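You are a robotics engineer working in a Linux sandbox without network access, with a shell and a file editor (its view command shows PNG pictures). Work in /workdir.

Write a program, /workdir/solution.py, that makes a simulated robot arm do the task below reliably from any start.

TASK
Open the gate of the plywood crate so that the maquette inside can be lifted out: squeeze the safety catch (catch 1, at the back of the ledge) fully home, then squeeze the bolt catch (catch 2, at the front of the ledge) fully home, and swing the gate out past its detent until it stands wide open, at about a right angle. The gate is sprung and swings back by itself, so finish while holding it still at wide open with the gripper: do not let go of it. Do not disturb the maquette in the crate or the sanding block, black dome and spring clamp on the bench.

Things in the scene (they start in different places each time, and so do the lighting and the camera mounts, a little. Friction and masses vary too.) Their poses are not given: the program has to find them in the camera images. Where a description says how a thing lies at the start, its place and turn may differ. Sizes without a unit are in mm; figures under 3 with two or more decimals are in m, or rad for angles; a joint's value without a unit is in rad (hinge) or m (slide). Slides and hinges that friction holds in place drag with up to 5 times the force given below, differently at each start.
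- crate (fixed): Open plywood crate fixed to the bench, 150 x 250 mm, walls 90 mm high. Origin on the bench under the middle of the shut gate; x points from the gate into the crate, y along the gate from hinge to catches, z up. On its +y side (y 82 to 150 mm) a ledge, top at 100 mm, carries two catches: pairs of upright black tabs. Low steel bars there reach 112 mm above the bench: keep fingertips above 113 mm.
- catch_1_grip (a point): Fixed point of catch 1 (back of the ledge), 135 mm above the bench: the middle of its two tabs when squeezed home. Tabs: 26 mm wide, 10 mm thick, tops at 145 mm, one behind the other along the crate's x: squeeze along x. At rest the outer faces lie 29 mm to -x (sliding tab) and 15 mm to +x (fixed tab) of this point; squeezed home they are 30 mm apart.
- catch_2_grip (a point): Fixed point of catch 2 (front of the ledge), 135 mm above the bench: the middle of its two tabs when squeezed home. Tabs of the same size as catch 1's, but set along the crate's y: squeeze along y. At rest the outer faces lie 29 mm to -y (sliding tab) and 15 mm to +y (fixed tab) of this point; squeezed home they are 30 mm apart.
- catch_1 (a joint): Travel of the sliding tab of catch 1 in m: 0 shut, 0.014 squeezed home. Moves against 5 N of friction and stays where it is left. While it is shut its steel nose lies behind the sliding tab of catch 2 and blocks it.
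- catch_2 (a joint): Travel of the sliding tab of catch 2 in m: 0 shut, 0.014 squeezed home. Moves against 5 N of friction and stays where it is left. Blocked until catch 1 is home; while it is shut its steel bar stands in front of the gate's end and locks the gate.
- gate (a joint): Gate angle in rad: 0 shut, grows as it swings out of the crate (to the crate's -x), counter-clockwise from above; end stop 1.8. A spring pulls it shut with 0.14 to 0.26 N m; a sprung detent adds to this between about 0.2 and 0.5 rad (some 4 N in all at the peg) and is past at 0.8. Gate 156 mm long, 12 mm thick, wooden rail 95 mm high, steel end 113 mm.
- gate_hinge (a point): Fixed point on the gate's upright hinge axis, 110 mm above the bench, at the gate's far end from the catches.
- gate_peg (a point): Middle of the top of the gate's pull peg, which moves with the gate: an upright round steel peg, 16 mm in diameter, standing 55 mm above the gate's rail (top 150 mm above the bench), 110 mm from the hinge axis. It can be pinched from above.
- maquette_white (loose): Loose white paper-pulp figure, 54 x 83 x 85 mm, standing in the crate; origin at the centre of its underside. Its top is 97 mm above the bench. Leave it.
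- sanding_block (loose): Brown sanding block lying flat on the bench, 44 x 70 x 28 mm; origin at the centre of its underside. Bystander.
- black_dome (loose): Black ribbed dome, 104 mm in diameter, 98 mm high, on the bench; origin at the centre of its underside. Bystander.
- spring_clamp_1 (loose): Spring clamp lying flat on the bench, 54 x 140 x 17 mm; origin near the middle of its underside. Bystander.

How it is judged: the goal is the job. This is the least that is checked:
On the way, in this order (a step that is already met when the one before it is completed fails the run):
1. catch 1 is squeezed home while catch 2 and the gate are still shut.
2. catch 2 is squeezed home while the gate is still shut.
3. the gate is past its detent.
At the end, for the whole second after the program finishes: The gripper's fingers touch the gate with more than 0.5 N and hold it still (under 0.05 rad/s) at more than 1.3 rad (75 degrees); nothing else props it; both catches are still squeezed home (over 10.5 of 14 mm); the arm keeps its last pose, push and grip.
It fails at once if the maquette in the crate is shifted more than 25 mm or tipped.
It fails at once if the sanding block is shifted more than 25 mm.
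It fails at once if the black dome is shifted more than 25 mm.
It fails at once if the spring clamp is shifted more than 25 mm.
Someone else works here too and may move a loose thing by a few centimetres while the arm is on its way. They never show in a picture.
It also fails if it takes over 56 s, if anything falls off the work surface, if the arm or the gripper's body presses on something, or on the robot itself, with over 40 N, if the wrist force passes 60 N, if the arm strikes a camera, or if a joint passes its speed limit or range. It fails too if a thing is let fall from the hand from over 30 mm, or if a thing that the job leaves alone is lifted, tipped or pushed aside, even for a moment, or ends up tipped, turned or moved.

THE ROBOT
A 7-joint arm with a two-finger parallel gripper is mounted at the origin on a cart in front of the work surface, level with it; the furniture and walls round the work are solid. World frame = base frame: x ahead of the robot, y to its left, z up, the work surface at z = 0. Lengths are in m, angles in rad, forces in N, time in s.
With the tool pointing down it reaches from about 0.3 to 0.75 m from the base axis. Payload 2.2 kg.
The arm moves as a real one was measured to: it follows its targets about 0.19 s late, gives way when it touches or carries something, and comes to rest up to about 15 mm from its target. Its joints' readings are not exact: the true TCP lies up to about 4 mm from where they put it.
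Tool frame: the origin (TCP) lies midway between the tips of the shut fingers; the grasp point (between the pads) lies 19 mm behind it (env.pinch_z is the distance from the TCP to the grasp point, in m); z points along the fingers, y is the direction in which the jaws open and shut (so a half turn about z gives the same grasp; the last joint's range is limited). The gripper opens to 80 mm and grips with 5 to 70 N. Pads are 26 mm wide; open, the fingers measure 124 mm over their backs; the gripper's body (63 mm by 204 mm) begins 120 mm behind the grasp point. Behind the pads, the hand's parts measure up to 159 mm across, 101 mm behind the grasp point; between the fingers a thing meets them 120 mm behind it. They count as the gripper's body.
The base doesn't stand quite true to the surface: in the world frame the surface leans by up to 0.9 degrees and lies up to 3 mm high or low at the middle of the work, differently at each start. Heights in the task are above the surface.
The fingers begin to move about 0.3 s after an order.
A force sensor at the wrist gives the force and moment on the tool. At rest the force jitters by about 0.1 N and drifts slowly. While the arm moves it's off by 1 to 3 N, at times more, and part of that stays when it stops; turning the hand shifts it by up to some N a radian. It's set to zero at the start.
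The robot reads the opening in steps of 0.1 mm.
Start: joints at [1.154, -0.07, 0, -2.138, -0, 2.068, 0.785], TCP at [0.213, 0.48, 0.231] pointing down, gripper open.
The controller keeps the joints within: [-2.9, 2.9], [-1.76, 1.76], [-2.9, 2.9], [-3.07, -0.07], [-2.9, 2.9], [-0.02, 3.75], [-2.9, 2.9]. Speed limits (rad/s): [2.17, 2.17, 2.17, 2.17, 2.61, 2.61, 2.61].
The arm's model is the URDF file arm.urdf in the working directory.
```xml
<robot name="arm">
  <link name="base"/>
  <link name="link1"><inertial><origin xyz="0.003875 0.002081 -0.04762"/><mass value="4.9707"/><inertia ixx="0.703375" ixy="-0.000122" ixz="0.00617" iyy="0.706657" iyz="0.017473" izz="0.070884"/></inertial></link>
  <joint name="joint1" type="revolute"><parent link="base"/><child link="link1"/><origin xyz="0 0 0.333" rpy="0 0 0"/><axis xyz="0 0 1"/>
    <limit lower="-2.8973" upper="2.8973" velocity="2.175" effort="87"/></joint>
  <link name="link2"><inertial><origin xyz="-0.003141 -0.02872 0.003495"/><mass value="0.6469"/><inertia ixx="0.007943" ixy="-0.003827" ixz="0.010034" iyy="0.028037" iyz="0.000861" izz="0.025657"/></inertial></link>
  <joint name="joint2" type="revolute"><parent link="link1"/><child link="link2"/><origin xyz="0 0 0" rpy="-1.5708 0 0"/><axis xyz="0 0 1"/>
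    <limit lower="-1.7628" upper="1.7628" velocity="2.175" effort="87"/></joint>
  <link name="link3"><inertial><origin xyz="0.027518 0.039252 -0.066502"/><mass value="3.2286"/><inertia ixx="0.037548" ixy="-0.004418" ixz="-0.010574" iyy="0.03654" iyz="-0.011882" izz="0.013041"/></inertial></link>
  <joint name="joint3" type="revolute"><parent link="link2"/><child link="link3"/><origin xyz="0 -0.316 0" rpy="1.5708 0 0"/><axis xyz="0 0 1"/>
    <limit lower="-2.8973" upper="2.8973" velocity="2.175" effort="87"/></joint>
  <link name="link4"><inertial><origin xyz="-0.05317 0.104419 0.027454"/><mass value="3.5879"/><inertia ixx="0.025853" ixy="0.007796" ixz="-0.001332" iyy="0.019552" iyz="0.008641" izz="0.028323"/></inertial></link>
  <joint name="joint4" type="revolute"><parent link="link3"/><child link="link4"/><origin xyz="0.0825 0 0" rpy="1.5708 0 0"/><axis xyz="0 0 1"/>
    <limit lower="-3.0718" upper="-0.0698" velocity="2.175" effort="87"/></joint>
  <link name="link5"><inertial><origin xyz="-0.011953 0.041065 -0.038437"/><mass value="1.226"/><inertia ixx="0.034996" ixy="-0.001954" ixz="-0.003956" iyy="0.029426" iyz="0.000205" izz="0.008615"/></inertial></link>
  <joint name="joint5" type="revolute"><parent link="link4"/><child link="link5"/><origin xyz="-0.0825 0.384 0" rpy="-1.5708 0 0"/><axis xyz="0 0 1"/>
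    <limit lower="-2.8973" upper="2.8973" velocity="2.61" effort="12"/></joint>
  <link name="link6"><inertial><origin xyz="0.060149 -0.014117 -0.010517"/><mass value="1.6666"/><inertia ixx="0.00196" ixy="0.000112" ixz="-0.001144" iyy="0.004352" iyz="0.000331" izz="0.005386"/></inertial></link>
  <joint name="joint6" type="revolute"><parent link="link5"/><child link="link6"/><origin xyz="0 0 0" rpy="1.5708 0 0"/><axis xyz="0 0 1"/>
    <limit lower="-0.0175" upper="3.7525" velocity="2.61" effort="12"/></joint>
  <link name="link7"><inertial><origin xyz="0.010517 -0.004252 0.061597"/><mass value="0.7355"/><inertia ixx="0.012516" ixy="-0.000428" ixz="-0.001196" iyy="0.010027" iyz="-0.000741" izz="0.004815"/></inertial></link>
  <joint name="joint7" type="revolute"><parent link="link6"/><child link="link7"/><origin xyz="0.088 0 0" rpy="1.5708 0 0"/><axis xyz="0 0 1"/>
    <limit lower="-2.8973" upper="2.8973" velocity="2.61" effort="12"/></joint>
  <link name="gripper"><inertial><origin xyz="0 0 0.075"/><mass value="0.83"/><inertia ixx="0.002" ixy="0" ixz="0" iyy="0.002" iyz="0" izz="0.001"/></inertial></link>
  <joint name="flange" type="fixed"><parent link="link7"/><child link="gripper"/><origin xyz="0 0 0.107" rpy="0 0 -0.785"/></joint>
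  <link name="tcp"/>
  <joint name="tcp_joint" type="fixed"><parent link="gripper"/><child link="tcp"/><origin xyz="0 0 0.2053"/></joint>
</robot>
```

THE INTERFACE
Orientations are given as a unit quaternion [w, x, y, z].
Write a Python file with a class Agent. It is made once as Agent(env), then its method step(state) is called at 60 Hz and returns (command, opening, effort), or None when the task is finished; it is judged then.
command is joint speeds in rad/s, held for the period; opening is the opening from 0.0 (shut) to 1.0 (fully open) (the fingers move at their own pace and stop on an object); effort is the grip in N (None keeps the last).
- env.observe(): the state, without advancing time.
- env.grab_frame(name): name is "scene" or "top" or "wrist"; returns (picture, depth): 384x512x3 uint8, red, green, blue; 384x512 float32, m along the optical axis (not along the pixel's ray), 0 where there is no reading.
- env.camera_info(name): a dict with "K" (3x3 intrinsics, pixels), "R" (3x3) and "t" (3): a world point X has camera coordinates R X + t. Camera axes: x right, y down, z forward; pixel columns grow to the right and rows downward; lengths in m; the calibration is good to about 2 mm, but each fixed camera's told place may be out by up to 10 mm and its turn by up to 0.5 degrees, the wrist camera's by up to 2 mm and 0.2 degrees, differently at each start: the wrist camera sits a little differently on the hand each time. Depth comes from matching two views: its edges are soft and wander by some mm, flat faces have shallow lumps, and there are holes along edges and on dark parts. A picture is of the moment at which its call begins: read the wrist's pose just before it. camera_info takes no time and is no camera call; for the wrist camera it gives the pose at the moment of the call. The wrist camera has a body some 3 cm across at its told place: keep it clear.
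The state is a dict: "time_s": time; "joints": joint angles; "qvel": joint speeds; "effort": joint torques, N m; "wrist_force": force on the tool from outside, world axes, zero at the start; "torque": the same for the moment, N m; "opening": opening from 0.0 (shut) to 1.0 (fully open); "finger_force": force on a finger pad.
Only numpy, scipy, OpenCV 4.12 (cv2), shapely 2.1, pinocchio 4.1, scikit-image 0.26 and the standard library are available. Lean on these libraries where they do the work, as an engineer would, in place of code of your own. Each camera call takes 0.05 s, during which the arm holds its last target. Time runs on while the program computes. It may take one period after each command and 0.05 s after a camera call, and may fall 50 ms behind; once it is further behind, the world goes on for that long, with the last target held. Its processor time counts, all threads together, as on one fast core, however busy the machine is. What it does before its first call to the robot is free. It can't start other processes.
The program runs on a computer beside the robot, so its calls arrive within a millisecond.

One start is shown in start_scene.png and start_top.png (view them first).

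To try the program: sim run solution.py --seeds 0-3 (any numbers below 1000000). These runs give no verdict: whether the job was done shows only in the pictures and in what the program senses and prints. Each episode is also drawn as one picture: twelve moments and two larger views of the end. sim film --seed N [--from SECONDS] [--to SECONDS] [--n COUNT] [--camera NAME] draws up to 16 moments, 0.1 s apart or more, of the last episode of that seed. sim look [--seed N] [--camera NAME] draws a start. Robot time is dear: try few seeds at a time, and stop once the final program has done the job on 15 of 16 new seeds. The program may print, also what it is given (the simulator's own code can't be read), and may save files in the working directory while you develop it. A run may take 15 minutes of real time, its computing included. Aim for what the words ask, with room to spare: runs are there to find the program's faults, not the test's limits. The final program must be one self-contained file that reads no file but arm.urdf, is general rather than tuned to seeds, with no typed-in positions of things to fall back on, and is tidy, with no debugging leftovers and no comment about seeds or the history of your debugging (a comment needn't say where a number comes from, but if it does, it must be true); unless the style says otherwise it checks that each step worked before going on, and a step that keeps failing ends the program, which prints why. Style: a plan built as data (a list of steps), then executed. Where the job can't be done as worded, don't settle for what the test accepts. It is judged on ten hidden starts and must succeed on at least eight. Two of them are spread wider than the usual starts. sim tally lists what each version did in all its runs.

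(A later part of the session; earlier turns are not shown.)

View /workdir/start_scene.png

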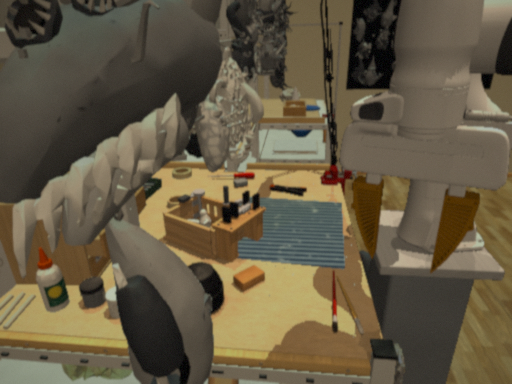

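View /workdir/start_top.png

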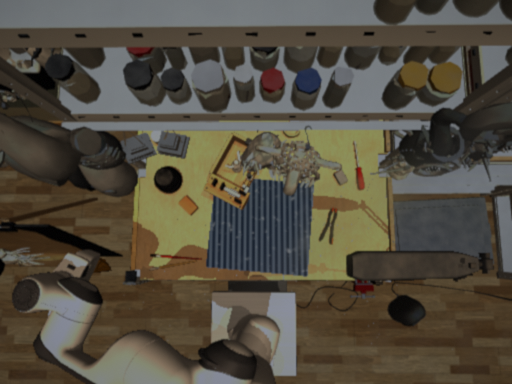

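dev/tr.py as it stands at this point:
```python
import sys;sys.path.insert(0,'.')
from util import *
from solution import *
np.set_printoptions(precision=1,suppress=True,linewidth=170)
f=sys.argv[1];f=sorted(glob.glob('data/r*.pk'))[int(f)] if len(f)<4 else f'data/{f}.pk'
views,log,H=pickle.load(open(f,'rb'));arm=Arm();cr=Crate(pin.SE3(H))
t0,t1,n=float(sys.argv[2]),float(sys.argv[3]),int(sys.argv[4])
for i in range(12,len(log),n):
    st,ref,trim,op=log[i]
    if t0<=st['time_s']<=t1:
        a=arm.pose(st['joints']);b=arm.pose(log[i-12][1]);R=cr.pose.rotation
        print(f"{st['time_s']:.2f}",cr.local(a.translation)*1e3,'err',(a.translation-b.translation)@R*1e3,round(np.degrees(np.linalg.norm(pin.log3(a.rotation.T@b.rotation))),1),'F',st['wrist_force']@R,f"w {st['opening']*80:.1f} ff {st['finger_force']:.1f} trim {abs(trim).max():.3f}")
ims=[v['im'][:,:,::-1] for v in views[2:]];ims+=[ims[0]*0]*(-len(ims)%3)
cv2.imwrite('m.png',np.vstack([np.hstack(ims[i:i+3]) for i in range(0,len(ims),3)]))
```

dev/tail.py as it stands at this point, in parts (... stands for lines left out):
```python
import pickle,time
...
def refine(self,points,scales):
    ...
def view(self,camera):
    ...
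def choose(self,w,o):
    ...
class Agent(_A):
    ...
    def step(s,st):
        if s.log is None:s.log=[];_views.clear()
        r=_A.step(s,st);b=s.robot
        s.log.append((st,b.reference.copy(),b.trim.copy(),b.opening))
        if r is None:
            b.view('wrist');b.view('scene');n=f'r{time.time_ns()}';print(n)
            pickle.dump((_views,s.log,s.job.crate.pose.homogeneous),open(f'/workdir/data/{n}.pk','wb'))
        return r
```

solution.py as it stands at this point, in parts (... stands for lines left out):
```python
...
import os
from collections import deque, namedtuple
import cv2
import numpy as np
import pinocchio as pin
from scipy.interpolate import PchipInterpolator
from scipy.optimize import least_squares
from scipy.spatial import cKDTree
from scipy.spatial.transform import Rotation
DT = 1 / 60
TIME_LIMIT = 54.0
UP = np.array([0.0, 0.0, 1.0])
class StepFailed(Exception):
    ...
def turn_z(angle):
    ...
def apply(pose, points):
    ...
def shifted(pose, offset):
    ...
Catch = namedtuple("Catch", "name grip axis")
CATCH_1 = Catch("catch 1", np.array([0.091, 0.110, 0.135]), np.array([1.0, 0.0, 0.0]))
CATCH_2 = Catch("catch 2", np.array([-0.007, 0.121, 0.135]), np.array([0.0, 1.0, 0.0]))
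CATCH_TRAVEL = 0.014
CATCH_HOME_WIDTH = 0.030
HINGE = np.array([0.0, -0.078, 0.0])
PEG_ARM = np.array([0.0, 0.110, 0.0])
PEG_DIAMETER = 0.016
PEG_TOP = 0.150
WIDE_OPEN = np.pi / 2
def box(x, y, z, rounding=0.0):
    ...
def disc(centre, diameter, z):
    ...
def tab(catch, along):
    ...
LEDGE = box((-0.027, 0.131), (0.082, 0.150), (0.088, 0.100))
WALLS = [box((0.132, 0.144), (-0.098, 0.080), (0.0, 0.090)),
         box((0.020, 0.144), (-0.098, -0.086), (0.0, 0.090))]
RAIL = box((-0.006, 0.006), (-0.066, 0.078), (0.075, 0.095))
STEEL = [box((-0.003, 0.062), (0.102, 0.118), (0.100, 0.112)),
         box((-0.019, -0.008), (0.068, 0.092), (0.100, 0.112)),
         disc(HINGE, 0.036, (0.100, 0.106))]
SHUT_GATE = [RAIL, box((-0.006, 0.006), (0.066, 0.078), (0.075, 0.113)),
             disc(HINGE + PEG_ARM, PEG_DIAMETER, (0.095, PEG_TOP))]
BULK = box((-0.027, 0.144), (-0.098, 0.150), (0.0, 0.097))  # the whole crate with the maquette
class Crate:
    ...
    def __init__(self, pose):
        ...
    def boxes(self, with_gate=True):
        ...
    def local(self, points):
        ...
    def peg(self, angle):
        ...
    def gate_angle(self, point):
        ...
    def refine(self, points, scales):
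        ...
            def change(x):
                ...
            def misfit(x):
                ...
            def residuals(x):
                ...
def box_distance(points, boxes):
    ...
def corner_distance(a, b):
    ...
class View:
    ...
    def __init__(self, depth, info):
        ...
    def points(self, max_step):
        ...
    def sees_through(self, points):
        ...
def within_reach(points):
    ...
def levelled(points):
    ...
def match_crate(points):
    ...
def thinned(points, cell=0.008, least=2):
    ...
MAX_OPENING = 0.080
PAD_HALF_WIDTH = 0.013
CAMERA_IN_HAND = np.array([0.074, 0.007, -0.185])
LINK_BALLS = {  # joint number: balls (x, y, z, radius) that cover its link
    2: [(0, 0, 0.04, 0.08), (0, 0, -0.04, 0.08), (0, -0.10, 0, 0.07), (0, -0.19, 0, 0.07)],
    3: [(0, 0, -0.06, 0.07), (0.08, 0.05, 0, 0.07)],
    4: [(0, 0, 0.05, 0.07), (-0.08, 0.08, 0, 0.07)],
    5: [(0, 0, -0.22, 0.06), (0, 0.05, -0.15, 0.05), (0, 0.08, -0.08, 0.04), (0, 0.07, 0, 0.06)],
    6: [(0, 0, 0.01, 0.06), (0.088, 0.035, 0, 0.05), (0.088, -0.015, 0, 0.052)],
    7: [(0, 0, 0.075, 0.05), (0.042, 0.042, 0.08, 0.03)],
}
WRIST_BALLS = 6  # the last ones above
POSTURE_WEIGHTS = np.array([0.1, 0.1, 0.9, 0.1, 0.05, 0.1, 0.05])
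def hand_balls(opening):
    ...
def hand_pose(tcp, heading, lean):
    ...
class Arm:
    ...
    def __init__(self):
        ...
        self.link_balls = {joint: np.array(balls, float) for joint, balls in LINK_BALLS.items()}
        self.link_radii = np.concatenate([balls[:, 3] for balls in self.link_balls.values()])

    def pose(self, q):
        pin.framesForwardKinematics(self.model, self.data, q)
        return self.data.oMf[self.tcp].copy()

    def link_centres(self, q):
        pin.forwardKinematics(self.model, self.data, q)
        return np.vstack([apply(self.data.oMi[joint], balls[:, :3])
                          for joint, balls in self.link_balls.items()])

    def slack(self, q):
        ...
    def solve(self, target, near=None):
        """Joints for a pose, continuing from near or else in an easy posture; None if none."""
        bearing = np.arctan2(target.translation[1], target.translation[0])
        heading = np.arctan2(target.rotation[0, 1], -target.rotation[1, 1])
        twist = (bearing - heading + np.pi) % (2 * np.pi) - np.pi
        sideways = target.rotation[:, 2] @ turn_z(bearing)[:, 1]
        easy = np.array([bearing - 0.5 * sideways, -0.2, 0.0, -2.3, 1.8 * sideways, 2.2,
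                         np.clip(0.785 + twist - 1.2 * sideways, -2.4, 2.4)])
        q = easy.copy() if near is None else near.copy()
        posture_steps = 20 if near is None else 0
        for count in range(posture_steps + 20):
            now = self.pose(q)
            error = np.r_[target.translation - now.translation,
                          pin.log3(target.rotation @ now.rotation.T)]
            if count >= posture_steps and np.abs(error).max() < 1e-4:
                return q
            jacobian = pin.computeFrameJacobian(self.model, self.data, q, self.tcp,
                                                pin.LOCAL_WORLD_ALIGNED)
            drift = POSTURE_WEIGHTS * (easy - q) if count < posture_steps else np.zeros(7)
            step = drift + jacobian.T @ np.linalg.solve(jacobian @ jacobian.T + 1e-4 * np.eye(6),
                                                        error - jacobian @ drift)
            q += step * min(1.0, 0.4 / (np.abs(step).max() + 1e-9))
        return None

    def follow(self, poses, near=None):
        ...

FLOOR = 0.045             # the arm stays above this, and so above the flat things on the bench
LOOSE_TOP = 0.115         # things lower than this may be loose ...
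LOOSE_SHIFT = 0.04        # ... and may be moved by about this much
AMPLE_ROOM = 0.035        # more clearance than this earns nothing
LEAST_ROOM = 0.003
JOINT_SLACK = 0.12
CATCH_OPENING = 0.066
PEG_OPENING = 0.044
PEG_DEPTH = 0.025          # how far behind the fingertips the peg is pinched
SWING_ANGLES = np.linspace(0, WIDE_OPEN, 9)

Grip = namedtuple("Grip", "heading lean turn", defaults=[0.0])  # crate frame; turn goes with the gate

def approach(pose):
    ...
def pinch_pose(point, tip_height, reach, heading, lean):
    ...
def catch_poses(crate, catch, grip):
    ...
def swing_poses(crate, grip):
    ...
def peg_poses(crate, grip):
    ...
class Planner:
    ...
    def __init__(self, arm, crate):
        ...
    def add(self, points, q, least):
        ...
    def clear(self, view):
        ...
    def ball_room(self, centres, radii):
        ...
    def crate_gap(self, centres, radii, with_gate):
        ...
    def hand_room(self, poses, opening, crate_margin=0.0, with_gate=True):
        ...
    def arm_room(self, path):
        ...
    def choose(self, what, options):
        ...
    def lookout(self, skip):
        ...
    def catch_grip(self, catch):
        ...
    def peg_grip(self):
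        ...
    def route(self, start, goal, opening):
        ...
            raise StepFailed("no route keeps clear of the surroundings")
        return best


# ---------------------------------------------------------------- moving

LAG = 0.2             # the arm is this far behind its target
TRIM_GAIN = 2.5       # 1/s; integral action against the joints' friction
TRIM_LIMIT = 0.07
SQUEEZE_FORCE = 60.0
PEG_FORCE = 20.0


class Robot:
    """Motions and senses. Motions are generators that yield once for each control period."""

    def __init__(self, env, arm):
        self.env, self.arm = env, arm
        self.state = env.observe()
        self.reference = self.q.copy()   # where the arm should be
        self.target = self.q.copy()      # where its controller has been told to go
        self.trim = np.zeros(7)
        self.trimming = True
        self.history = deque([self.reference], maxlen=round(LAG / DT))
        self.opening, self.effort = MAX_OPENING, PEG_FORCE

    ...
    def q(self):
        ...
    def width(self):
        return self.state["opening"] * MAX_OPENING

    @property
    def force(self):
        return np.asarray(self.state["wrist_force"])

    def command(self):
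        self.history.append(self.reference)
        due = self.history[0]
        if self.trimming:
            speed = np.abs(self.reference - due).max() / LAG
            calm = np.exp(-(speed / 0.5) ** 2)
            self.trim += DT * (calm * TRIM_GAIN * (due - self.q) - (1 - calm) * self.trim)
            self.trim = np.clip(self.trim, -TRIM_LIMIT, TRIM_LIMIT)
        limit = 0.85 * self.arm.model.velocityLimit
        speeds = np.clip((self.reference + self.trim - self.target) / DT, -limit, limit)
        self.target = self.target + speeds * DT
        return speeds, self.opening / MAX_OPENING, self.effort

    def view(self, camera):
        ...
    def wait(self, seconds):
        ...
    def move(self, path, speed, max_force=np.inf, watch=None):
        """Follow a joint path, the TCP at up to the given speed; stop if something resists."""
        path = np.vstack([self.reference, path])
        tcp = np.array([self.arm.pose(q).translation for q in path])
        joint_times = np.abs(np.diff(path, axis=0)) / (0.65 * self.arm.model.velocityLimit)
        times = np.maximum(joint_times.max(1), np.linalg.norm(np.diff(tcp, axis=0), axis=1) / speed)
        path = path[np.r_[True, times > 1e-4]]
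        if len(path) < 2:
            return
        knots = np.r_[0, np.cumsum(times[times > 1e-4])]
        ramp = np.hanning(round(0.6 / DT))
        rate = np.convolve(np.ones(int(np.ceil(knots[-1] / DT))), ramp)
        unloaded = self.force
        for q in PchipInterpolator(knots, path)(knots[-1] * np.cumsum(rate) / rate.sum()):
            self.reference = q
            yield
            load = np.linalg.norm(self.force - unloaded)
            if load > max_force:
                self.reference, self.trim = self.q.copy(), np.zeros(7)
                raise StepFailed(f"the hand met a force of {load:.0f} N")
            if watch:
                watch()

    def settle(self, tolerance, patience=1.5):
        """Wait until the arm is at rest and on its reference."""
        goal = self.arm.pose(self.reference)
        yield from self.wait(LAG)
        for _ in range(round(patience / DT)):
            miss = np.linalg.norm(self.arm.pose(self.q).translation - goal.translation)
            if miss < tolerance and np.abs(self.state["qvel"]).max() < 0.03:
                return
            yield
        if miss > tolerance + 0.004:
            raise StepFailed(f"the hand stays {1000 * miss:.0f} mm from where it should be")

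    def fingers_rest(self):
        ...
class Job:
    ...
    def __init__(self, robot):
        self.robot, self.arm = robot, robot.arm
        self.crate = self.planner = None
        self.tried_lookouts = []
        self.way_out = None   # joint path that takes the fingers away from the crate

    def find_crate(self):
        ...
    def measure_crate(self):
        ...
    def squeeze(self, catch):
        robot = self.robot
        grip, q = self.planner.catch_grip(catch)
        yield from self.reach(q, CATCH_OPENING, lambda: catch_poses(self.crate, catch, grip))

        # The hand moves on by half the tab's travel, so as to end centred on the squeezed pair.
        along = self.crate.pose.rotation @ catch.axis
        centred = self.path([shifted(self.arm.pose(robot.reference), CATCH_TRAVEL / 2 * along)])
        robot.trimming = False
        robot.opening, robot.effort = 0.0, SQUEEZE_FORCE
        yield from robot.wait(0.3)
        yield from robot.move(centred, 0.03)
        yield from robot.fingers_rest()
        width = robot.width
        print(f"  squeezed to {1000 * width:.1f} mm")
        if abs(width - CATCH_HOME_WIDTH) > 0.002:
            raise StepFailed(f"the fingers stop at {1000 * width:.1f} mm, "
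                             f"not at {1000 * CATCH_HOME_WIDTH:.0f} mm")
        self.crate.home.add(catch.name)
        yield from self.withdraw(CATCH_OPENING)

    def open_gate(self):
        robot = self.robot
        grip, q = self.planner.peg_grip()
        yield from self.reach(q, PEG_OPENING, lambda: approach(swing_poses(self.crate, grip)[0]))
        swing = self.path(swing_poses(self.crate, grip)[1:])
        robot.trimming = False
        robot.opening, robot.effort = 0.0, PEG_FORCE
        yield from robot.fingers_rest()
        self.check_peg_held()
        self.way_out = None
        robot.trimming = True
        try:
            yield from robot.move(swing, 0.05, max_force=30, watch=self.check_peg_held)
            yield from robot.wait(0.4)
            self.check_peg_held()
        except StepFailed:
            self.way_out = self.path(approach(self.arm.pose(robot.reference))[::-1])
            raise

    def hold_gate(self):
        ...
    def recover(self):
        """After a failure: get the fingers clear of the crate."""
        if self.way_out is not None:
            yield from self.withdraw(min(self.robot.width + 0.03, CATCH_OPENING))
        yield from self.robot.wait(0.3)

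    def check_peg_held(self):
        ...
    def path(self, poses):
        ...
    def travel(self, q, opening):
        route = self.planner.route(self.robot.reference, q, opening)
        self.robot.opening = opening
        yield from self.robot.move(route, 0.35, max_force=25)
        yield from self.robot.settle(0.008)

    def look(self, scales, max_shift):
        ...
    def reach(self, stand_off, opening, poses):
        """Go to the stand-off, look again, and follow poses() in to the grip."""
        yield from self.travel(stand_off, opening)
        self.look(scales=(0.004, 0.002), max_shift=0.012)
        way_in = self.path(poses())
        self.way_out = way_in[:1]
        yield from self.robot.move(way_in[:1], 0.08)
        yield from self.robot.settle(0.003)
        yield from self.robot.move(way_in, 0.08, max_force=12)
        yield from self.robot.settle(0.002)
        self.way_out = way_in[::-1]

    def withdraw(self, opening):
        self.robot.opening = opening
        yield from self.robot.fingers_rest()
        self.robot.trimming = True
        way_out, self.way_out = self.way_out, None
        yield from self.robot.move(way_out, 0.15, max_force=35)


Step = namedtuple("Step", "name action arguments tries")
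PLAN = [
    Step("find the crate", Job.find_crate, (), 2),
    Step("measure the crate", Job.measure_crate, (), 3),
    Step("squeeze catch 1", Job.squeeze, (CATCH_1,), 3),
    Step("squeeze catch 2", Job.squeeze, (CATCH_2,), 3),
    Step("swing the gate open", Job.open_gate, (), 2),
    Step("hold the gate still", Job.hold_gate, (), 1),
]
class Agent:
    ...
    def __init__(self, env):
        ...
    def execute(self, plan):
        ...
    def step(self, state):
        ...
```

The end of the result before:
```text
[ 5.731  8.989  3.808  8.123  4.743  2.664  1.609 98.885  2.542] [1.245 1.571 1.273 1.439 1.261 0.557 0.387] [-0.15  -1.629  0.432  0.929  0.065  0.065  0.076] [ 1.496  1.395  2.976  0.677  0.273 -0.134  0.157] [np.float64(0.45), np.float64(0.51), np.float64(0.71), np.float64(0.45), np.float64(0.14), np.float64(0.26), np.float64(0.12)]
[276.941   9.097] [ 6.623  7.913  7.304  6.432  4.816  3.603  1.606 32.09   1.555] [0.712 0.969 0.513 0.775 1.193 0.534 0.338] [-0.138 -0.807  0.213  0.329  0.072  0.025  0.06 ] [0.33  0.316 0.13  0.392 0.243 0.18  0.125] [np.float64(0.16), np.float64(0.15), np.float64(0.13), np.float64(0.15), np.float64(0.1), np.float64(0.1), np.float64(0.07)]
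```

```bash
cd /workdir; python - <<'E'
s=open('solution.py').read()
def rep(a,b):
    global s
    assert s.count(a)==1,a
    s=s.replace(a,b)
rep('''SQUEEZE_FORCE = 60.0
''','''# Model of the arm's servo, fitted to recorded motions: per joint, then hand shift and hand turn.
STIFFNESS = (np.array([40.0, 30, 50, 25, 35, 25, 10]), 277.0, 9.1)
DAMPING = (np.array([6.6, 7.9, 7.3, 6.4, 4.8, 3.6, 1.6]), 32.0, 1.55)
FRICTION = np.array([0.71, 0.97, 0.51, 0.78, 1.19, 0.53, 0.34])
SERVO_DELAY = 2 * DT
SQUEEZE_FORCE = 55.0
GAUGE_FORCE = 8.0     # light enough for the fingers not to bend, so that the opening reads true
''')
rep("integral action against the joints' friction","integral action on what the servo model misses")
rep('''        self.trimming = True
        self.history''','''        self.trimming = True
        self.sliding = np.zeros(7)       # which way each joint last moved, -1 to 1
        self.history''')
rep('''    def command(self):
        self.history.append(self.reference)
''','''    def feed_forward(self):
        """Target offset that cancels joint friction and makes all joints equally late."""
        change = self.reference - self.history[-1]
        self.sliding += (np.sign(change) - self.sliding) * (1 - np.exp(-np.abs(change) / 0.002))
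        shift, turn = np.split(self.arm.jacobian(self.reference, "gripper"), 2)
        stiffness, damping = (np.diag(joints) + k_shift * shift.T @ shift + k_turn * turn.T @ turn
                              for joints, k_shift, k_turn in (STIFFNESS, DAMPING))
        speeds = change / DT
        return (np.linalg.solve(stiffness, FRICTION * self.sliding + damping @ speeds)
                - (LAG - SERVO_DELAY) * speeds)

    def halt(self):
        self.reference, self.trim, self.sliding = self.q.copy(), np.zeros(7), np.zeros(7)
        self.history.extend([self.reference] * self.history.maxlen)

    def command(self):
        offset = self.feed_forward()
        self.history.append(self.reference)
''')
rep("np.clip((self.reference + self.trim - self.target) / DT, -limit, limit)","np.clip((self.reference + offset + self.trim - self.target) / DT, -limit, limit)")
rep("self.reference, self.trim = self.q.copy(), np.zeros(7)\n                raise","self.halt()\n                raise")
rep('''            jacobian = pin.computeFrameJacobian(self.model, self.data, q, self.tcp,
                                                pin.LOCAL_WORLD_ALIGNED)
''','''            jacobian = self.jacobian(q, "tcp")
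''')
rep('''    def link_centres(''','''    def jacobian(self, q, frame):
        return pin.computeFrameJacobian(self.model, self.data, q, self.model.getFrameId(frame),
                                        pin.LOCAL_WORLD_ALIGNED)

    def link_centres(''')
rep("(1 - calm) * self.trim)","0.2 * (1 - calm) * self.trim)")
rep('''        yield from robot.fingers_rest()
        width = robot.width
''','''        yield from robot.fingers_rest()
        robot.effort = GAUGE_FORCE
        yield from robot.fingers_rest()
        width = robot.width
''')
rep("CATCH_OPENING = 0.066","CATCH_OPENING = 0.074")
rep("scales=(0.004, 0.002), max_shift=0.012","scales=(0.007, 0.004, 0.002), max_shift=0.02")
rep("settle(0.003)","settle(0.004)");rep("settle(0.002)","settle(0.003)");rep("patience=1.5","patience=1.0")
rep("min(self.robot.width + 0.03, CATCH_OPENING)","self.robot.opening or self.way_opening")
rep("self.withdraw(self.robot.opening or self.way_opening)","self.withdraw()")
rep("self.withdraw(CATCH_OPENING)","self.withdraw()")
rep('''    def withdraw(self, opening):
        self.robot.opening = opening
''','''    def withdraw(self):
        self.robot.opening, self.robot.effort = self.free_opening, PEG_FORCE
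''')
rep('''        route = self.planner.route(self.robot.reference, q, opening)
        self.robot.opening = opening
''','''        route = self.planner.route(self.robot.reference, q, opening)
        self.robot.opening = self.free_opening = opening
''')
rep('''away from the crate
''','''away from the crate
        self.free_opening = MAX_OPENING
''')
open('solution.py','w').write(s)
E
sed -i 's/b.trim.copy(),b.opening/b.target-b.reference,b.opening/' dev/tail.py
cat solution.py dev/tail.py > dbg.py; sim run dbg.py --seeds 0; python dev/tr.py -1 0 60 12
```

View /workdir/m.png

```text
seed 0: ran (37.53 s, 1.29 s of it while the program computed)
  peaks (forces smoothed over 0.04 s; joint_speed as a share of its limit): {'wrist_N': 13.35, 'joint_speed': 0.65}
  printed:
      0.0 s  find the crate
      0.1 s  measure the crate
      look at the crate: 35 mm of room
        [ 0. 20.] ()
       fit 1015 1.0 shift [-0.7 -9.7  1.4] [ 0.2 -0.2  1.1] pose [ 0.596 -0.074  0.001] 41.1
      3.2 s  squeeze catch 1
      reach catch 1: 35 mm of room
        [ 90. -40.] (0.0,)
       fit 1845 1.0 shift [ 7.9 -0.2  2.9] [-0.4 -0.5 -0.9] pose [ 0.601 -0.07   0.004] 40.2
      squeezed to 28.7 mm
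     13.6 s  squeeze catch 2
      reach catch 2: 35 mm of room
        [360.  80.] (0.0,)
       fit 662 0.84 shift [-6.2  6.1  3.9] [2.7 0.8 1.5] pose [ 0.591 -0.065  0.003] 41.7
      squeezed to 28.7 mm
     25.3 s  swing the gate open
      swing the gate: 20 mm of room
        [-16.  89.] (0.6,)
       fit 1784 0.98 shift [ 0.8  1.1 -8.7] [-2.9 -0.2  0.4] pose [ 0.595 -0.067  0.   ] 42.1
     35.4 s  hold the gate still
      holding the gate at 89 degrees
     36.1 s  done
    r1799218964044277034
seed 0 drawn, picture: /workdir/pics/film_19_0.png
1 run
0.47 [ 84.1 661.  234.6] err [0. 0. 0.] 0.0 F [-0.1 -0.  -0.1] w 80.0 ff 0.0 trim 0.023
0.68 [ 84.8 658.  233.6] err [-0.7  0.7 -1.3] 0.2 F [-0.7  1.8  0.1] w 80.0 ff 0.0 trim 0.038
0.88 [ 94.1 630.8 233.5] err [-2.1  8.4 -3.9] 1.0 F [-0.6  1.8 -1.2] w 80.0 ff 0.0 trim 0.040
1.07 [110.3 564.9 238.2] err [ 0.9  8.1 -3.4] 0.9 F [2.  1.1 0.5] w 80.0 ff 0.0 trim 0.041
1.27 [116.4 489.7 243.7] err [ 2.9  2.3 -2. ] 0.4 F [ 0.3 -0.5  0.2] w 80.0 ff 0.0 trim 0.042
1.48 [110.6 419.3 247.8] err [ 2.6  1.3 -1.6] 0.4 F [ 1.5 -1.3  1. ] w 80.0 ff 0.0 trim 0.043
1.68 [ 94.9 351.1 251.1] err [ 2.3  1.  -1.6] 0.3 F [ 0.4 -2.5  0.5] w 80.0 ff 0.0 trim 0.046
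1.88 [ 69.7 285.4 253.9] err [ 2.   0.4 -1.5] 0.3 F [ 1.3 -3.2  0.9] w 80.0 ff 0.0 trim 0.048
2.08 [ 35.3 224.2 256.4] err [ 1.7 -0.  -1.5] 0.3 F [ 0.8 -3.1  0.5] w 80.0 ff 0.0 trim 0.048
2.27 [ -6.2 170.5 258.2] err [ 1.  -0.7 -1.5] 0.3 F [ 1.5 -4.4  1.7] w 80.0 ff 0.0 trim 0.040
2.48 [-37.3 139.8 259. ] err [-4.7 -4.9 -1.5] 0.8 F [-1.  -3.9  0.9] w 80.0 ff 0.0 trim 0.040
2.67 [-42.9 136.4 259.6] err [-7.5 -5.6 -1. ] 1.1 F [ 0.5 -3.6  0.8] w 80.0 ff 0.0 trim 0.038
2.88 [-41.8 137.5 260.1] err [-6.4 -4.5 -0.5] 0.9 F [ 0.1 -4.   1. ] w 80.0 ff 0.0 trim 0.034
3.08 [-39.1 140.7 260.1] err [-3.6 -1.3 -0.5] 0.4 F [ 0.8 -3.5  1.2] w 80.0 ff 0.0 trim 0.030
3.59 [-36.8 143.4 260.1] err [-1.4  1.4 -0.5] 0.2 F [ 0.2 -3.5  1.1] w 80.0 ff 0.0 trim 0.027
3.79 [-36.  144.6 260. ] err [-0.3  2.3 -0.5] 0.9 F [-0.2 -4.4  1.4] w 80.0 ff 0.0 trim 0.018
3.99 [-37.6 153.1 254.4] err [ 4.3  0.4 -0.3] 2.2 F [ 0.1 -2.4  2. ] w 74.3 ff 0.0 trim 0.056
4.19 [-31.4 160.2 240. ] err [ 2.6 -1.   4.9] 0.7 F [-0.2 -4.   1.1] w 74.0 ff 0.0 trim 0.063
4.39 [ -5.9 160.9 221.3] err [1.8 1.5 5.8] 2.7 F [-0.4  2.4 -1. ] w 74.0 ff 0.0 trim 0.065
4.59 [ 37.2 154.5 205.6] err [0.6 3.5 4.2] 4.0 F [-1.2  0.2 -3.6] w 74.0 ff 0.0 trim 0.044
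4.79 [ 77.5 149.6 192.4] err [ 1.6  9.4 -2.7] 3.6 F [-2.5  1.3 -3.4] w 74.0 ff 0.0 trim 0.036
4.99 [ 88.6 139.8 189.8] err [ 6.6  2.7 -4.9] 1.0 F [-2.7 -0.2 -2.5] w 74.0 ff 0.0 trim 0.043
5.19 [ 88.7 134.  193.2] err [ 6.7 -3.1 -1.5] 2.2 F [-4.3 -0.  -2.1] w 74.0 ff 0.0 trim 0.035
5.59 [ 88.4 133.4 193.5] err [ 6.5 -3.7 -1.2] 2.2 F [-3.8  0.7 -2.2] w 74.0 ff 0.0 trim 0.024
5.79 [ 88.1 132.6 194.3] err [ 5.5 -4.4 -0.7] 1.4 F [-3.8 -0.1 -1.9] w 74.0 ff 0.0 trim 0.024
5.99 [ 88.3 135.7 194.9] err [ 1.4 -1.3 -1.9] 0.2 F [-2.8  0.4 -2. ] w 74.0 ff 0.0 trim 0.029
6.19 [ 88.9 139.5 196.5] err [-0.5  2.6 -1.3] 0.5 F [-3.5  0.4 -2.2] w 74.0 ff 0.0 trim 0.029
6.39 [ 88.7 139.3 197.9] err [-0.7  2.4  0.2] 0.7 F [-3.3  0.4 -2.2] w 74.0 ff 0.0 trim 0.024
6.59 [ 88.1 138.2 198.1] err [-1.3  1.4  0.3] 0.8 F [-3.4  0.6 -2.4] w 74.0 ff 0.0 trim 0.029
6.79 [ 87.6 133.7 198.7] err [-1.8 -1.   4. ] 0.9 F [-3.8  0.6 -2.2] w 74.0 ff 0.0 trim 0.029
6.99 [ 87.8 125.7 193.7] err [-1.4 -1.6  9.4] 0.6 F [-3.5  0.3 -1.3] w 74.0 ff 0.0 trim 0.026
7.19 [ 86.8 117.8 176.9] err [-2.2 -0.5  5.5] 0.4 F [-3.2  0.8 -1.2] w 74.0 ff 0.0 trim 0.030
7.39 [ 85.5 109.9 157.9] err [-3.3  0.7 -0.6] 0.6 F [-3.5  1.  -0.9] w 74.0 ff 0.0 trim 0.033
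7.59 [ 86.3 100.8 143.3] err [-2.3  0.7 -2.4] 0.4 F [-3.4  0.5 -2.5] w 74.0 ff 0.0 trim 0.036
7.79 [ 86.7  92.7 133.3] err [-1.7 -0.8 -3.1] 0.3 F [-3.1  0.5 -2.3] w 74.0 ff 0.0 trim 0.037
7.99 [ 87.5  89.8 130.5] err [-0.9 -2.3 -3.8] 0.2 F [-3.8  0.6 -2.4] w 74.0 ff 0.0 trim 0.036
8.19 [ 89.   89.2 131.9] err [ 0.6 -2.9 -2.4] 0.1 F [-3.3  0.6 -1.9] w 74.0 ff 0.0 trim 0.034
8.39 [ 89.5  89.  132.4] err [ 1.1 -3.1 -1.9] 0.1 F [-3.7  0.5 -1.9] w 74.0 ff 0.0 trim 0.031
8.59 [ 89.5  89.  132.4] err [ 1.1 -3.1 -1.9] 0.1 F [-3.6  0.4 -2. ] w 74.0 ff 0.0 trim 0.029
8.79 [ 89.9  89.5 132.4] err [ 1.5 -2.6 -2. ] 0.1 F [-3.4  0.3 -2.1] w 74.0 ff 0.0 trim 0.027
8.99 [ 90.5  90.4 132.3] err [ 2.1 -1.7 -2. ] 0.1 F [-3.8  0.4 -1.9] w 74.0 ff 0.0 trim 0.025
9.19 [ 90.8  90.8 132.3] err [ 2.4 -1.3 -2. ] 0.2 F [-3.8  0.3 -2.1] w 74.0 ff 0.0 trim 0.024
9.39 [ 90.8  90.8 132.4] err [ 2.4 -1.3 -2. ] 0.2 F [-3.7  0.5 -2. ] w 73.6 ff 0.0 trim 0.024
9.59 [ 90.8  90.8 132.4] err [ 2.4 -1.3 -2. ] 0.2 F [-3.7  0.4 -2.1] w 56.7 ff 0.0 trim 0.008
9.79 [ 87.3  90.7 132.4] err [-1.7 -1.3 -1.9] 0.5 F [  4.4  -8.5 -13.6] w 37.1 ff 17.5 trim 0.034
9.99 [ 92.9  90.6 132.1] err [ 0.5 -1.4 -2.3] 0.2 F [-2.  -5.8 -7.3] w 26.0 ff 55.0 trim 0.039
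10.19 [ 93.   90.6 132.1] err [-2.2 -1.3 -2.3] 0.2 F [-2.  -6.2 -7.4] w 26.0 ff 55.0 trim 0.040
10.39 [ 93.   90.7 132.1] err [-2.4 -1.3 -2.3] 0.3 F [-2.2 -6.4 -7.6] w 26.0 ff 55.0 trim 0.040
10.59 [ 93.   90.7 132.1] err [-2.4 -1.3 -2.3] 0.3 F [-2.1 -6.4 -7.4] w 26.0 ff 55.0 trim 0.040
10.79 [ 92.3  90.5 132.1] err [-3.  -1.4 -2.3] 0.4 F [-6.2  0.2 -1.9] w 28.6 ff 8.4 trim 0.040
10.99 [ 92.3  90.8 132.3] err [-3.1 -1.2 -2. ] 0.5 F [-1.9 -5.2 -6.7] w 28.7 ff 8.0 trim 0.040
11.19 [ 92.3  90.8 132.3] err [-3.1 -1.2 -2. ] 0.5 F [-2.  -5.3 -6.7] w 28.7 ff 8.0 trim 0.040
11.39 [ 92.4  90.7 132.3] err [-3.  -1.2 -2. ] 0.5 F [-1.6 -5.3 -7.6] w 27.4 ff 20.0 trim 0.040
11.59 [ 92.4  90.7 132.3] err [-2.9 -1.2 -2.1] 0.5 F [-2.4 -4.5 -5.7] w 27.4 ff 20.0 trim 0.040
11.79 [ 93.4  92.4 132.2] err [-2.   0.5 -2.1] 0.4 F [-3.9  0.1 -2. ] w 36.6 ff 0.0 trim 0.040
11.99 [ 96.8  97.3 132.2] err [ 1.4  5.4 -2.1] 0.3 F [-3.3  0.5 -2.3] w 56.2 ff 0.0 trim 0.040
12.19 [ 96.9  97.6 132.2] err [ 1.5  5.7 -2.1] 0.3 F [-3.5  0.2 -2.3] w 72.9 ff 0.0 trim 0.040
12.39 [ 96.9  97.6 132.2] err [ 1.5  5.6 -2.1] 0.3 F [-3.4  0.3 -2.2] w 74.0 ff 0.0 trim 0.040
12.59 [ 96.9  97.6 132.2] err [ 1.5  5.6 -2.1] 0.3 F [-3.5  0.4 -2.3] w 74.0 ff 0.0 trim 0.026
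12.79 [ 96.6  97.5 133.7] err [ 1.5  5.6 -0.6] 0.2 F [-2.8  0.9 -2.5] w 74.0 ff 0.0 trim 0.058
12.99 [ 87.4  96.5 140. ] err [-0.9  4.3  4.5] 0.2 F [-4.3 -0.6 -2.7] w 74.0 ff 0.0 trim 0.058
13.19 [ 82.7 104.  155.6] err [-6.1 -3.5 -0.6] 0.3 F [-3.5  0.1 -2.2] w 74.0 ff 0.0 trim 0.054
13.39 [ 86.  122.1 180.6] err [-3.1 -2.3  0.6] 0.2 F [-3.1 -0.1 -2.2] w 74.0 ff 0.0 trim 0.050
13.59 [ 89.5 138.7 200.6] err [0.1 3.5 5.2] 0.4 F [-3.2  0.7 -2.2] w 74.0 ff 0.0 trim 0.045
13.79 [ 89.2 142.4 204.7] err [-0.2  5.5  6.9] 0.3 F [-3.7  0.2 -2. ] w 74.0 ff 0.0 trim 0.039
13.99 [ 84.8 142.  201.1] err [-2.7  4.8  3.2] 0.1 F [-3.3  1.4 -1. ] w 74.0 ff 0.0 trim 0.044
14.19 [ 59.3 142.3 194.7] err [ 0.6 -0.8 -3.7] 0.2 F [-2.7  1.  -2.4] w 74.0 ff 0.0 trim 0.040
14.39 [  4.6 151.2 184. ] err [ 7.6 -2.   0.7] 0.7 F [-3.   0.2 -1. ] w 74.0 ff 0.0 trim 0.040
14.59 [-60.  166.5 162.7] err [ 6.  -3.9  3. ] 1.0 F [-2.2  1.  -0.9] w 74.0 ff 0.0 trim 0.040
14.79 [-119.4  196.8  138.9] err [ 4.1 -5.2  1.9] 1.1 F [-2.5  1.   0.9] w 74.0 ff 0.0 trim 0.041
14.99 [-165.4  246.5  119.7] err [ 2.7 -5.1  0.9] 1.2 F [-3.   1.8  0.6] w 74.0 ff 0.0 trim 0.038
15.19 [-179.9  305.   113.4] err [-2.1 -5.6 -1.1] 2.1 F [-0.5  0.2  2.3] w 74.0 ff 0.0 trim 0.023
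15.39 [-150.7  332.6  124.9] err [-7.   0.1 -4.3] 2.3 F [-2.2 -1.6  3.2] w 74.0 ff 0.0 trim 0.030
15.59 [-104.1  306.6  146.8] err [-6.6  6.9 -5.3] 2.7 F [-1.9 -2.   3.3] w 74.0 ff 0.0 trim 0.034
15.79 [-74.9 246.  164.7] err [-3.2  8.6 -4.2] 2.1 F [-0.1 -1.5  3.2] w 74.0 ff 0.0 trim 0.046
15.99 [-65.  176.4 173.3] err [-0.5  7.1 -2.7] 1.9 F [-2.7 -0.7  4.7] w 74.0 ff 0.0 trim 0.044
16.19 [-62.  124.7 168.1] err [-2.7  4.4  0.1] 1.0 F [-1.8 -2.6  2.9] w 74.0 ff 0.0 trim 0.037
16.39 [-57.7 107.8 161.8] err [-0.4 -2.  -2.7] 0.6 F [-2.7 -1.5  3.5] w 74.0 ff 0.0 trim 0.042
16.87 [-55.8 104.9 161.7] err [ 1.5 -4.8 -2.8] 0.8 F [-1.7 -1.1  3.5] w 74.0 ff 0.0 trim 0.022
17.07 [-55.7 105.7 161.7] err [ 1.6 -4.1 -2.8] 0.6 F [-2.1 -1.8  3.5] w 74.0 ff 0.0 trim 0.041
17.27 [-57.2 110.5 164.9] err [ 1.9  0.4 -1.5] 0.2 F [-1.9 -1.3  3.8] w 74.0 ff 0.0 trim 0.047
17.47 [-61.7 110.6 171.5] err [0.5 0.1 2.2] 0.3 F [-2.  -1.8  3.5] w 74.0 ff 0.0 trim 0.050
17.67 [-63.8 110.  174.1] err [-1.1 -0.5  4.5] 0.1 F [-2.2 -1.2  3.5] w 74.0 ff 0.0 trim 0.048
17.87 [-63.8 110.2 174.1] err [-1.1 -0.3  4.4] 0.1 F [-1.8 -1.2  3.4] w 74.0 ff 0.0 trim 0.042
18.07 [-63.8 110.2 174.1] err [-1.1 -0.3  4.4] 0.1 F [-1.8 -1.   3.5] w 74.0 ff 0.0 trim 0.037
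18.27 [-63.8 110.2 174.1] err [-1.1 -0.3  4.4] 0.1 F [-1.8 -1.1  3.4] w 74.0 ff 0.0 trim 0.031
18.47 [-63.8 110.4 173.6] err [-1.2 -0.2  4. ] 0.1 F [-1.8 -1.4  3.5] w 74.0 ff 0.0 trim 0.026
18.67 [-64.  111.1 172. ] err [-1.3  0.5  2.3] 0.3 F [-2.  -1.4  3.5] w 74.0 ff 0.0 trim 0.018
18.87 [-63.1 110.9 168.2] err [-1.   0.4 -1.2] 0.6 F [-1.9 -0.9  3.8] w 74.0 ff 0.0 trim 0.045
19.07 [-55.  111.1 157.8] err [ 0.1  0.6 -8.8] 0.6 F [-2.9 -0.9  3.3] w 74.0 ff 0.0 trim 0.042
19.27 [-40.4 111.2 152.5] err [ 0.7  0.6 -8.7] 0.4 F [-2.7 -0.7  3.3] w 74.0 ff 0.0 trim 0.033
19.47 [-24.6 110.8 150.2] err [ 1.8  0.2 -5.1] 0.2 F [-2.4 -1.1  3.5] w 74.0 ff 0.0 trim 0.031
19.67 [ -9.8 110.8 147.6] err [ 1.8  0.1 -1.9] 0.2 F [-1.7 -1.   3.2] w 74.0 ff 0.0 trim 0.033
19.87 [  3.2 111.7 144.1] err [ 2.   0.9 -0.3] 0.1 F [-2.6 -1.5  3. ] w 74.0 ff 0.0 trim 0.036
20.07 [  9.4 112.7 141.9] err [ 3.4  1.9 -0.6] 0.2 F [-1.3 -1.3  3.4] w 74.0 ff 0.0 trim 0.034
20.27 [  9.5 112.1 141.4] err [ 3.4  1.4 -1.1] 0.1 F [-1.8 -1.4  3.7] w 74.0 ff 0.0 trim 0.031
20.47 [  9.4 112.  141.2] err [ 3.3  1.2 -1.2] 0.1 F [-1.8 -1.4  3.7] w 74.0 ff 0.0 trim 0.027
20.67 [  9.3 111.8 141.2] err [ 3.1  1.  -1.3] 0.1 F [-1.6 -1.4  3.6] w 74.0 ff 0.0 trim 0.024
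20.87 [  8.3 110.7 141. ] err [ 2.2 -0.1 -1.5] 0.1 F [-1.7 -1.4  3.7] w 74.0 ff 0.0 trim 0.022
21.07 [  7.7 110.1 140.9] err [ 1.6 -0.7 -1.5] 0.2 F [-1.8 -1.3  3.7] w 74.0 ff 0.0 trim 0.022
21.27 [  7.7 110.  140.9] err [ 1.6 -0.7 -1.5] 0.2 F [-1.7 -1.2  3.8] w 60.0 ff 0.0 trim 0.023
21.47 [  7.9 114.  140.3] err [ 1.8  2.9 -2.2] 0.3 F [0.3 3.7 5.6] w 40.5 ff 16.9 trim 0.041
21.67 [  8.1 121.  140.5] err [ 2.   6.9 -2.1] 0.5 F [ 4.6 -1.1 -0.1] w 26.4 ff 54.7 trim 0.041
21.87 [  8.1 121.  140.5] err [ 2.   3.7 -2.3] 0.5 F [ 4.2 -1.3  0.3] w 26.4 ff 54.7 trim 0.040
22.07 [  8.1 121.  140.5] err [ 2.   3.2 -2.3] 0.5 F [ 4.1 -1.3  0.5] w 26.4 ff 54.7 trim 0.040
22.27 [  8.1 121.  140.5] err [ 2.   3.2 -2.3] 0.5 F [ 4.1 -1.2  0.5] w 26.4 ff 54.7 trim 0.040
22.47 [  8.1 121.  140.5] err [ 2.   3.2 -2.3] 0.5 F [ 4.  -1.2  0.4] w 26.4 ff 54.7 trim 0.040
22.67 [  8.1 120.6 140.6] err [ 1.9  2.9 -2.2] 0.4 F [ 2.5 -1.7  0.8] w 28.7 ff 8.0 trim 0.040
22.87 [  8.1 120.6 140.6] err [ 1.9  2.9 -2.2] 0.4 F [ 2.8 -1.7  0.7] w 28.7 ff 8.0 trim 0.040
23.07 [  8.1 120.6 140.6] err [ 1.9  2.9 -2.2] 0.4 F [ 2.5 -1.6  0.8] w 28.7 ff 8.0 trim 0.040
23.27 [  8.1 120.7 140.5] err [ 1.9  3.  -2.2] 0.4 F [ 3.  -1.7  0.7] w 27.7 ff 19.9 trim 0.040
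23.47 [  7.9 120.3 140.9] err [ 1.7  2.6 -1.9] 0.3 F [-2.  -1.6  3.4] w 33.8 ff 0.0 trim 0.040
23.67 [  6.9 118.6 142.9] err [0.8 0.8 0.1] 0.2 F [-2.2 -1.1  3.5] w 53.2 ff 0.0 trim 0.040
23.87 [  6.8 118.7 143.5] err [0.7 1.  0.7] 0.2 F [-1.9 -1.3  3.7] w 71.9 ff 0.0 trim 0.040
24.07 [  6.7 118.9 143.5] err [0.6 1.1 0.7] 0.2 F [-1.9 -1.3  3.5] w 74.0 ff 0.0 trim 0.040
24.27 [  6.7 118.9 143.4] err [0.6 1.1 0.7] 0.2 F [-1.9 -1.4  3.6] w 74.0 ff 0.0 trim 0.035
24.47 [  6.6 118.7 143.4] err [0.5 1.  0.7] 0.2 F [-2.1 -1.1  3.7] w 74.0 ff 0.0 trim 0.038
24.67 [  3.3 114.1 143. ] err [-3.3  2.9  0.4] 0.3 F [-1.5 -0.5  3.5] w 74.0 ff 0.0 trim 0.044
24.87 [-13.8 111.  150.1] err [-0.1  0.3 -0.2] 0.3 F [-1.3 -1.   3.2] w 74.0 ff 0.0 trim 0.043
25.07 [-41.9 107.7 160. ] err [-1.2 -2.9 -1. ] 0.4 F [-1.4 -1.9  3.3] w 74.0 ff 0.0 trim 0.041
25.27 [-64.1 106.6 168.3] err [-5.  -3.9 -0. ] 0.5 F [-3.1 -2.3  4. ] w 74.0 ff 0.0 trim 0.043
25.76 [-69.2 110.3 171.8] err [-6.5 -0.2  2.2] 0.4 F [-1.7 -1.3  4. ] w 74.0 ff 0.0 trim 0.021
25.96 [-67.3 108.1 172. ] err [-5.1 -1.5  2.4] 0.7 F [-2.6 -1.3  4.6] w 72.9 ff 0.0 trim 0.036
26.16 [-53.   90.3 172.5] err [-0.1 -0.1  4.6] 0.2 F [-1.9 -3.   2.8] w 55.1 ff 0.0 trim 0.030
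26.36 [-41.1  59.3 163.6] err [3.4 6.6 5.5] 1.6 F [-2.8 -2.6  3.5] w 44.3 ff 0.0 trim 0.035
26.56 [-40.6  45.3 151.5] err [ 3.7  3.8 -2.1] 0.6 F [-2.  -1.6  3.3] w 44.0 ff 0.0 trim 0.044
26.99 [-41.3  38.6 150.2] err [ 3.  -2.9 -3.4] 0.4 F [-2.3 -1.4  3.7] w 44.0 ff 0.0 trim 0.038
27.19 [-41.2  38.5 150.3] err [ 3.1 -2.9 -3.3] 0.4 F [-2.2 -1.4  3.8] w 44.0 ff 0.0 trim 0.021
27.39 [-42.   37.9 151.2] err [ 2.1 -4.  -1.4] 0.6 F [-2.  -1.5  3.5] w 44.0 ff 0.0 trim 0.032
27.59 [-44.4  40.8 151.8] err [-1.  -2.8  2.5] 0.2 F [-1.9 -0.8  4.1] w 44.0 ff 0.0 trim 0.039
27.79 [-46.   42.9 149.8] err [-2.8 -1.3  1.6] 0.0 F [-2.2 -1.2  3.8] w 44.0 ff 0.0 trim 0.036
27.99 [-45.7  44.  148.5] err [-2.5 -0.2  0.3] 0.2 F [-2.3 -1.1  3.8] w 44.0 ff 0.0 trim 0.029
28.19 [-45.7  44.3 148.1] err [-2.5  0.  -0.1] 0.2 F [-2.3 -1.2  3.9] w 44.0 ff 0.0 trim 0.024
28.39 [-43.5  43.2 147.8] err [-3.2 -0.2  0.2] 0.3 F [-2.4 -1.3  4. ] w 44.0 ff 0.0 trim 0.026
28.59 [-31.7  40.9 145.1] err [-2.9  0.8  0.4] 0.3 F [-2.7 -1.3  2.9] w 44.0 ff 0.0 trim 0.028
28.79 [-14.2  37.3 142. ] err [-0.2  1.3  0.8] 0.1 F [-2.8 -1.4  4. ] w 44.0 ff 0.0 trim 0.029
28.99 [  2.7  32.8 138.2] err [1.7 1.1 0.7] 0.1 F [-1.5 -1.8  4.2] w 44.0 ff 0.0 trim 0.030
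29.19 [ 17.3  28.3 134.3] err [1.9 0.6 0.2] 0.1 F [-2.5 -1.9  4. ] w 44.0 ff 0.0 trim 0.033
29.39 [ 26.7  26.2 131.9] err [ 3.5  0.8 -0.3] 0.2 F [-2.  -1.   3.7] w 44.0 ff 0.0 trim 0.033
29.59 [ 27.9  25.4 131. ] err [ 3.8  0.3 -1. ] 0.1 F [-2.3 -1.   3.7] w 44.0 ff 0.0 trim 0.030
29.79 [ 27.8  25.4 130.7] err [ 3.7  0.3 -1.3] 0.1 F [-2.  -1.1  3.6] w 44.0 ff 0.0 trim 0.027
29.99 [ 27.7  25.4 130.6] err [ 3.7  0.2 -1.4] 0.1 F [-1.9 -1.   3.6] w 44.0 ff 0.0 trim 0.024
30.19 [ 27.   24.7 130.4] err [ 2.9 -0.4 -1.6] 0.1 F [-2.1 -1.3  3.9] w 44.0 ff 0.0 trim 0.021
30.39 [ 25.8  23.7 130.1] err [ 1.8 -1.4 -1.9] 0.1 F [-1.8 -1.4  3.6] w 44.0 ff 0.0 trim 0.019
30.59 [ 25.2  23.2 130.1] err [ 1.2 -2.  -1.9] 0.2 F [-1.9 -1.5  3.8] w 44.0 ff 0.0 trim 0.019
30.79 [ 25.2  23.1 130.1] err [ 1.2 -2.  -1.9] 0.2 F [-1.9 -1.3  3.9] w 33.2 ff 0.0 trim 0.019
30.99 [ 25.1  23.  130.1] err [ 1.1 -2.2 -1.9] 0.2 F [-1.4 -3.4  3.9] w 13.7 ff 15.2 trim 0.019
31.19 [ 25.   22.8 130.1] err [ 0.9 -2.4 -1.9] 0.3 F [-0.8 -1.6  3.9] w 13.4 ff 20.0 trim 0.019
31.39 [ 25.   22.8 130.1] err [ 0.9 -2.3 -1.9] 0.3 F [-0.8 -1.5  3.9] w 13.4 ff 20.0 trim 0.034
31.59 [ 23.6  23.1 130.1] err [-0.  -2.1 -1.9] 0.2 F [-0.1 -3.4  3. ] w 13.4 ff 19.9 trim 0.039
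31.79 [ 16.6  23.6 130.1] err [-2.2 -2.1 -1.8] 0.5 F [ 1.7 -4.4  0.5] w 13.3 ff 19.9 trim 0.037
31.99 [  7.7  24.  130. ] err [-1.7 -2.  -2. ] 0.7 F [ 1.8 -4.7  0.1] w 13.3 ff 20.0 trim 0.038
32.19 [ -1.2  23.9 130. ] err [-0.7 -1.9 -2.1] 0.7 F [ 3.2 -5.3 -0.2] w 13.3 ff 20.0 trim 0.041
32.39 [ -7.3  23.9 129.9] err [ 3.2 -0.3 -2.2] 0.5 F [ 5.3 -5.2 -0.3] w 13.3 ff 20.0 trim 0.044
32.59 [-14.9  23.1 129.8] err [ 5.2  1.2 -2.3] 0.6 F [ 5.1 -5.2 -0.1] w 13.3 ff 20.0 trim 0.047
32.79 [-25.5  20.4 129.6] err [ 4.1  2.  -2.4] 0.7 F [ 4.9 -4.8  0.5] w 13.4 ff 20.0 trim 0.050
32.99 [-37.8  15.3 129.5] err [ 0.8  1.1 -2.6] 0.6 F [ 4.2 -4.8 -0.7] w 13.4 ff 20.0 trim 0.052
33.19 [-49.2   8.8 129.3] err [-1.9 -0.2 -2.7] 0.6 F [ 5.1 -5.4 -0.3] w 13.4 ff 20.0 trim 0.056
33.39 [-56.8   3.7 129.2] err [-1.6  0.7 -2.8] 0.6 F [ 4.9 -3.  -0.3] w 13.4 ff 19.9 trim 0.059
33.59 [-62.5  -0.1 129.1] err [ 0.4  3.7 -2.8] 0.7 F [ 5.5 -3.3 -0.7] w 13.4 ff 19.9 trim 0.062
33.79 [-69.1  -6.  129. ] err [-0.   5.  -3.2] 0.8 F [ 5.5 -3.2 -0.2] w 13.3 ff 19.9 trim 0.064
33.99 [-75.7 -13.2 128.8] err [-1.   5.8 -3.4] 0.9 F [ 4.7 -1.5 -0.3] w 13.3 ff 19.9 trim 0.065
34.19 [-81.9 -21.7 128.6] err [-1.5  6.4 -3.4] 1.0 F [ 4.2 -0.5 -1.6] w 13.3 ff 19.9 trim 0.065
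34.39 [-87.  -30.2 128.4] err [-2.6  6.7 -3.6] 1.1 F [ 3.1  0.8 -0.9] w 13.3 ff 19.9 trim 0.077
34.59 [-91.2 -39.2 128.2] err [-3.7  7.7 -3.8] 1.2 F [ 2.7  1.3 -0.4] w 13.3 ff 19.9 trim 0.084
34.79 [-94.4 -48.2 128. ] err [-5.   8.3 -4. ] 1.3 F [ 3.1  1.9 -0.1] w 13.3 ff 19.9 trim 0.059
34.99 [-95.7 -53.1 128. ] err [-5.5  8.8 -4. ] 1.2 F [ 1.9  2.3 -1.1] w 13.3 ff 19.9 trim 0.057
35.19 [-96.3 -56.5 128. ] err [-6.   6.1 -4. ] 1.3 F [ 1.2  2.4 -0.7] w 13.3 ff 19.9 trim 0.065
35.39 [-96.5 -59.2 128. ] err [-6.2  3.3 -4. ] 1.2 F [-0.2  2.9 -1.2] w 13.3 ff 19.9 trim 0.062
35.59 [-96.6 -60.  128. ] err [-6.3  2.6 -4. ] 1.1 F [-0.4  2.6 -1.8] w 13.3 ff 20.0 trim 0.061
35.79 [-96.6 -60.  128. ] err [-6.3  2.5 -4. ] 1.1 F [-0.4  2.9 -1.7] w 13.3 ff 20.0 trim 0.061
35.99 [-96.6 -60.  128. ] err [-6.3  2.5 -4. ] 1.1 F [-0.5  2.8 -1.7] w 13.3 ff 20.0 trim 0.061
```

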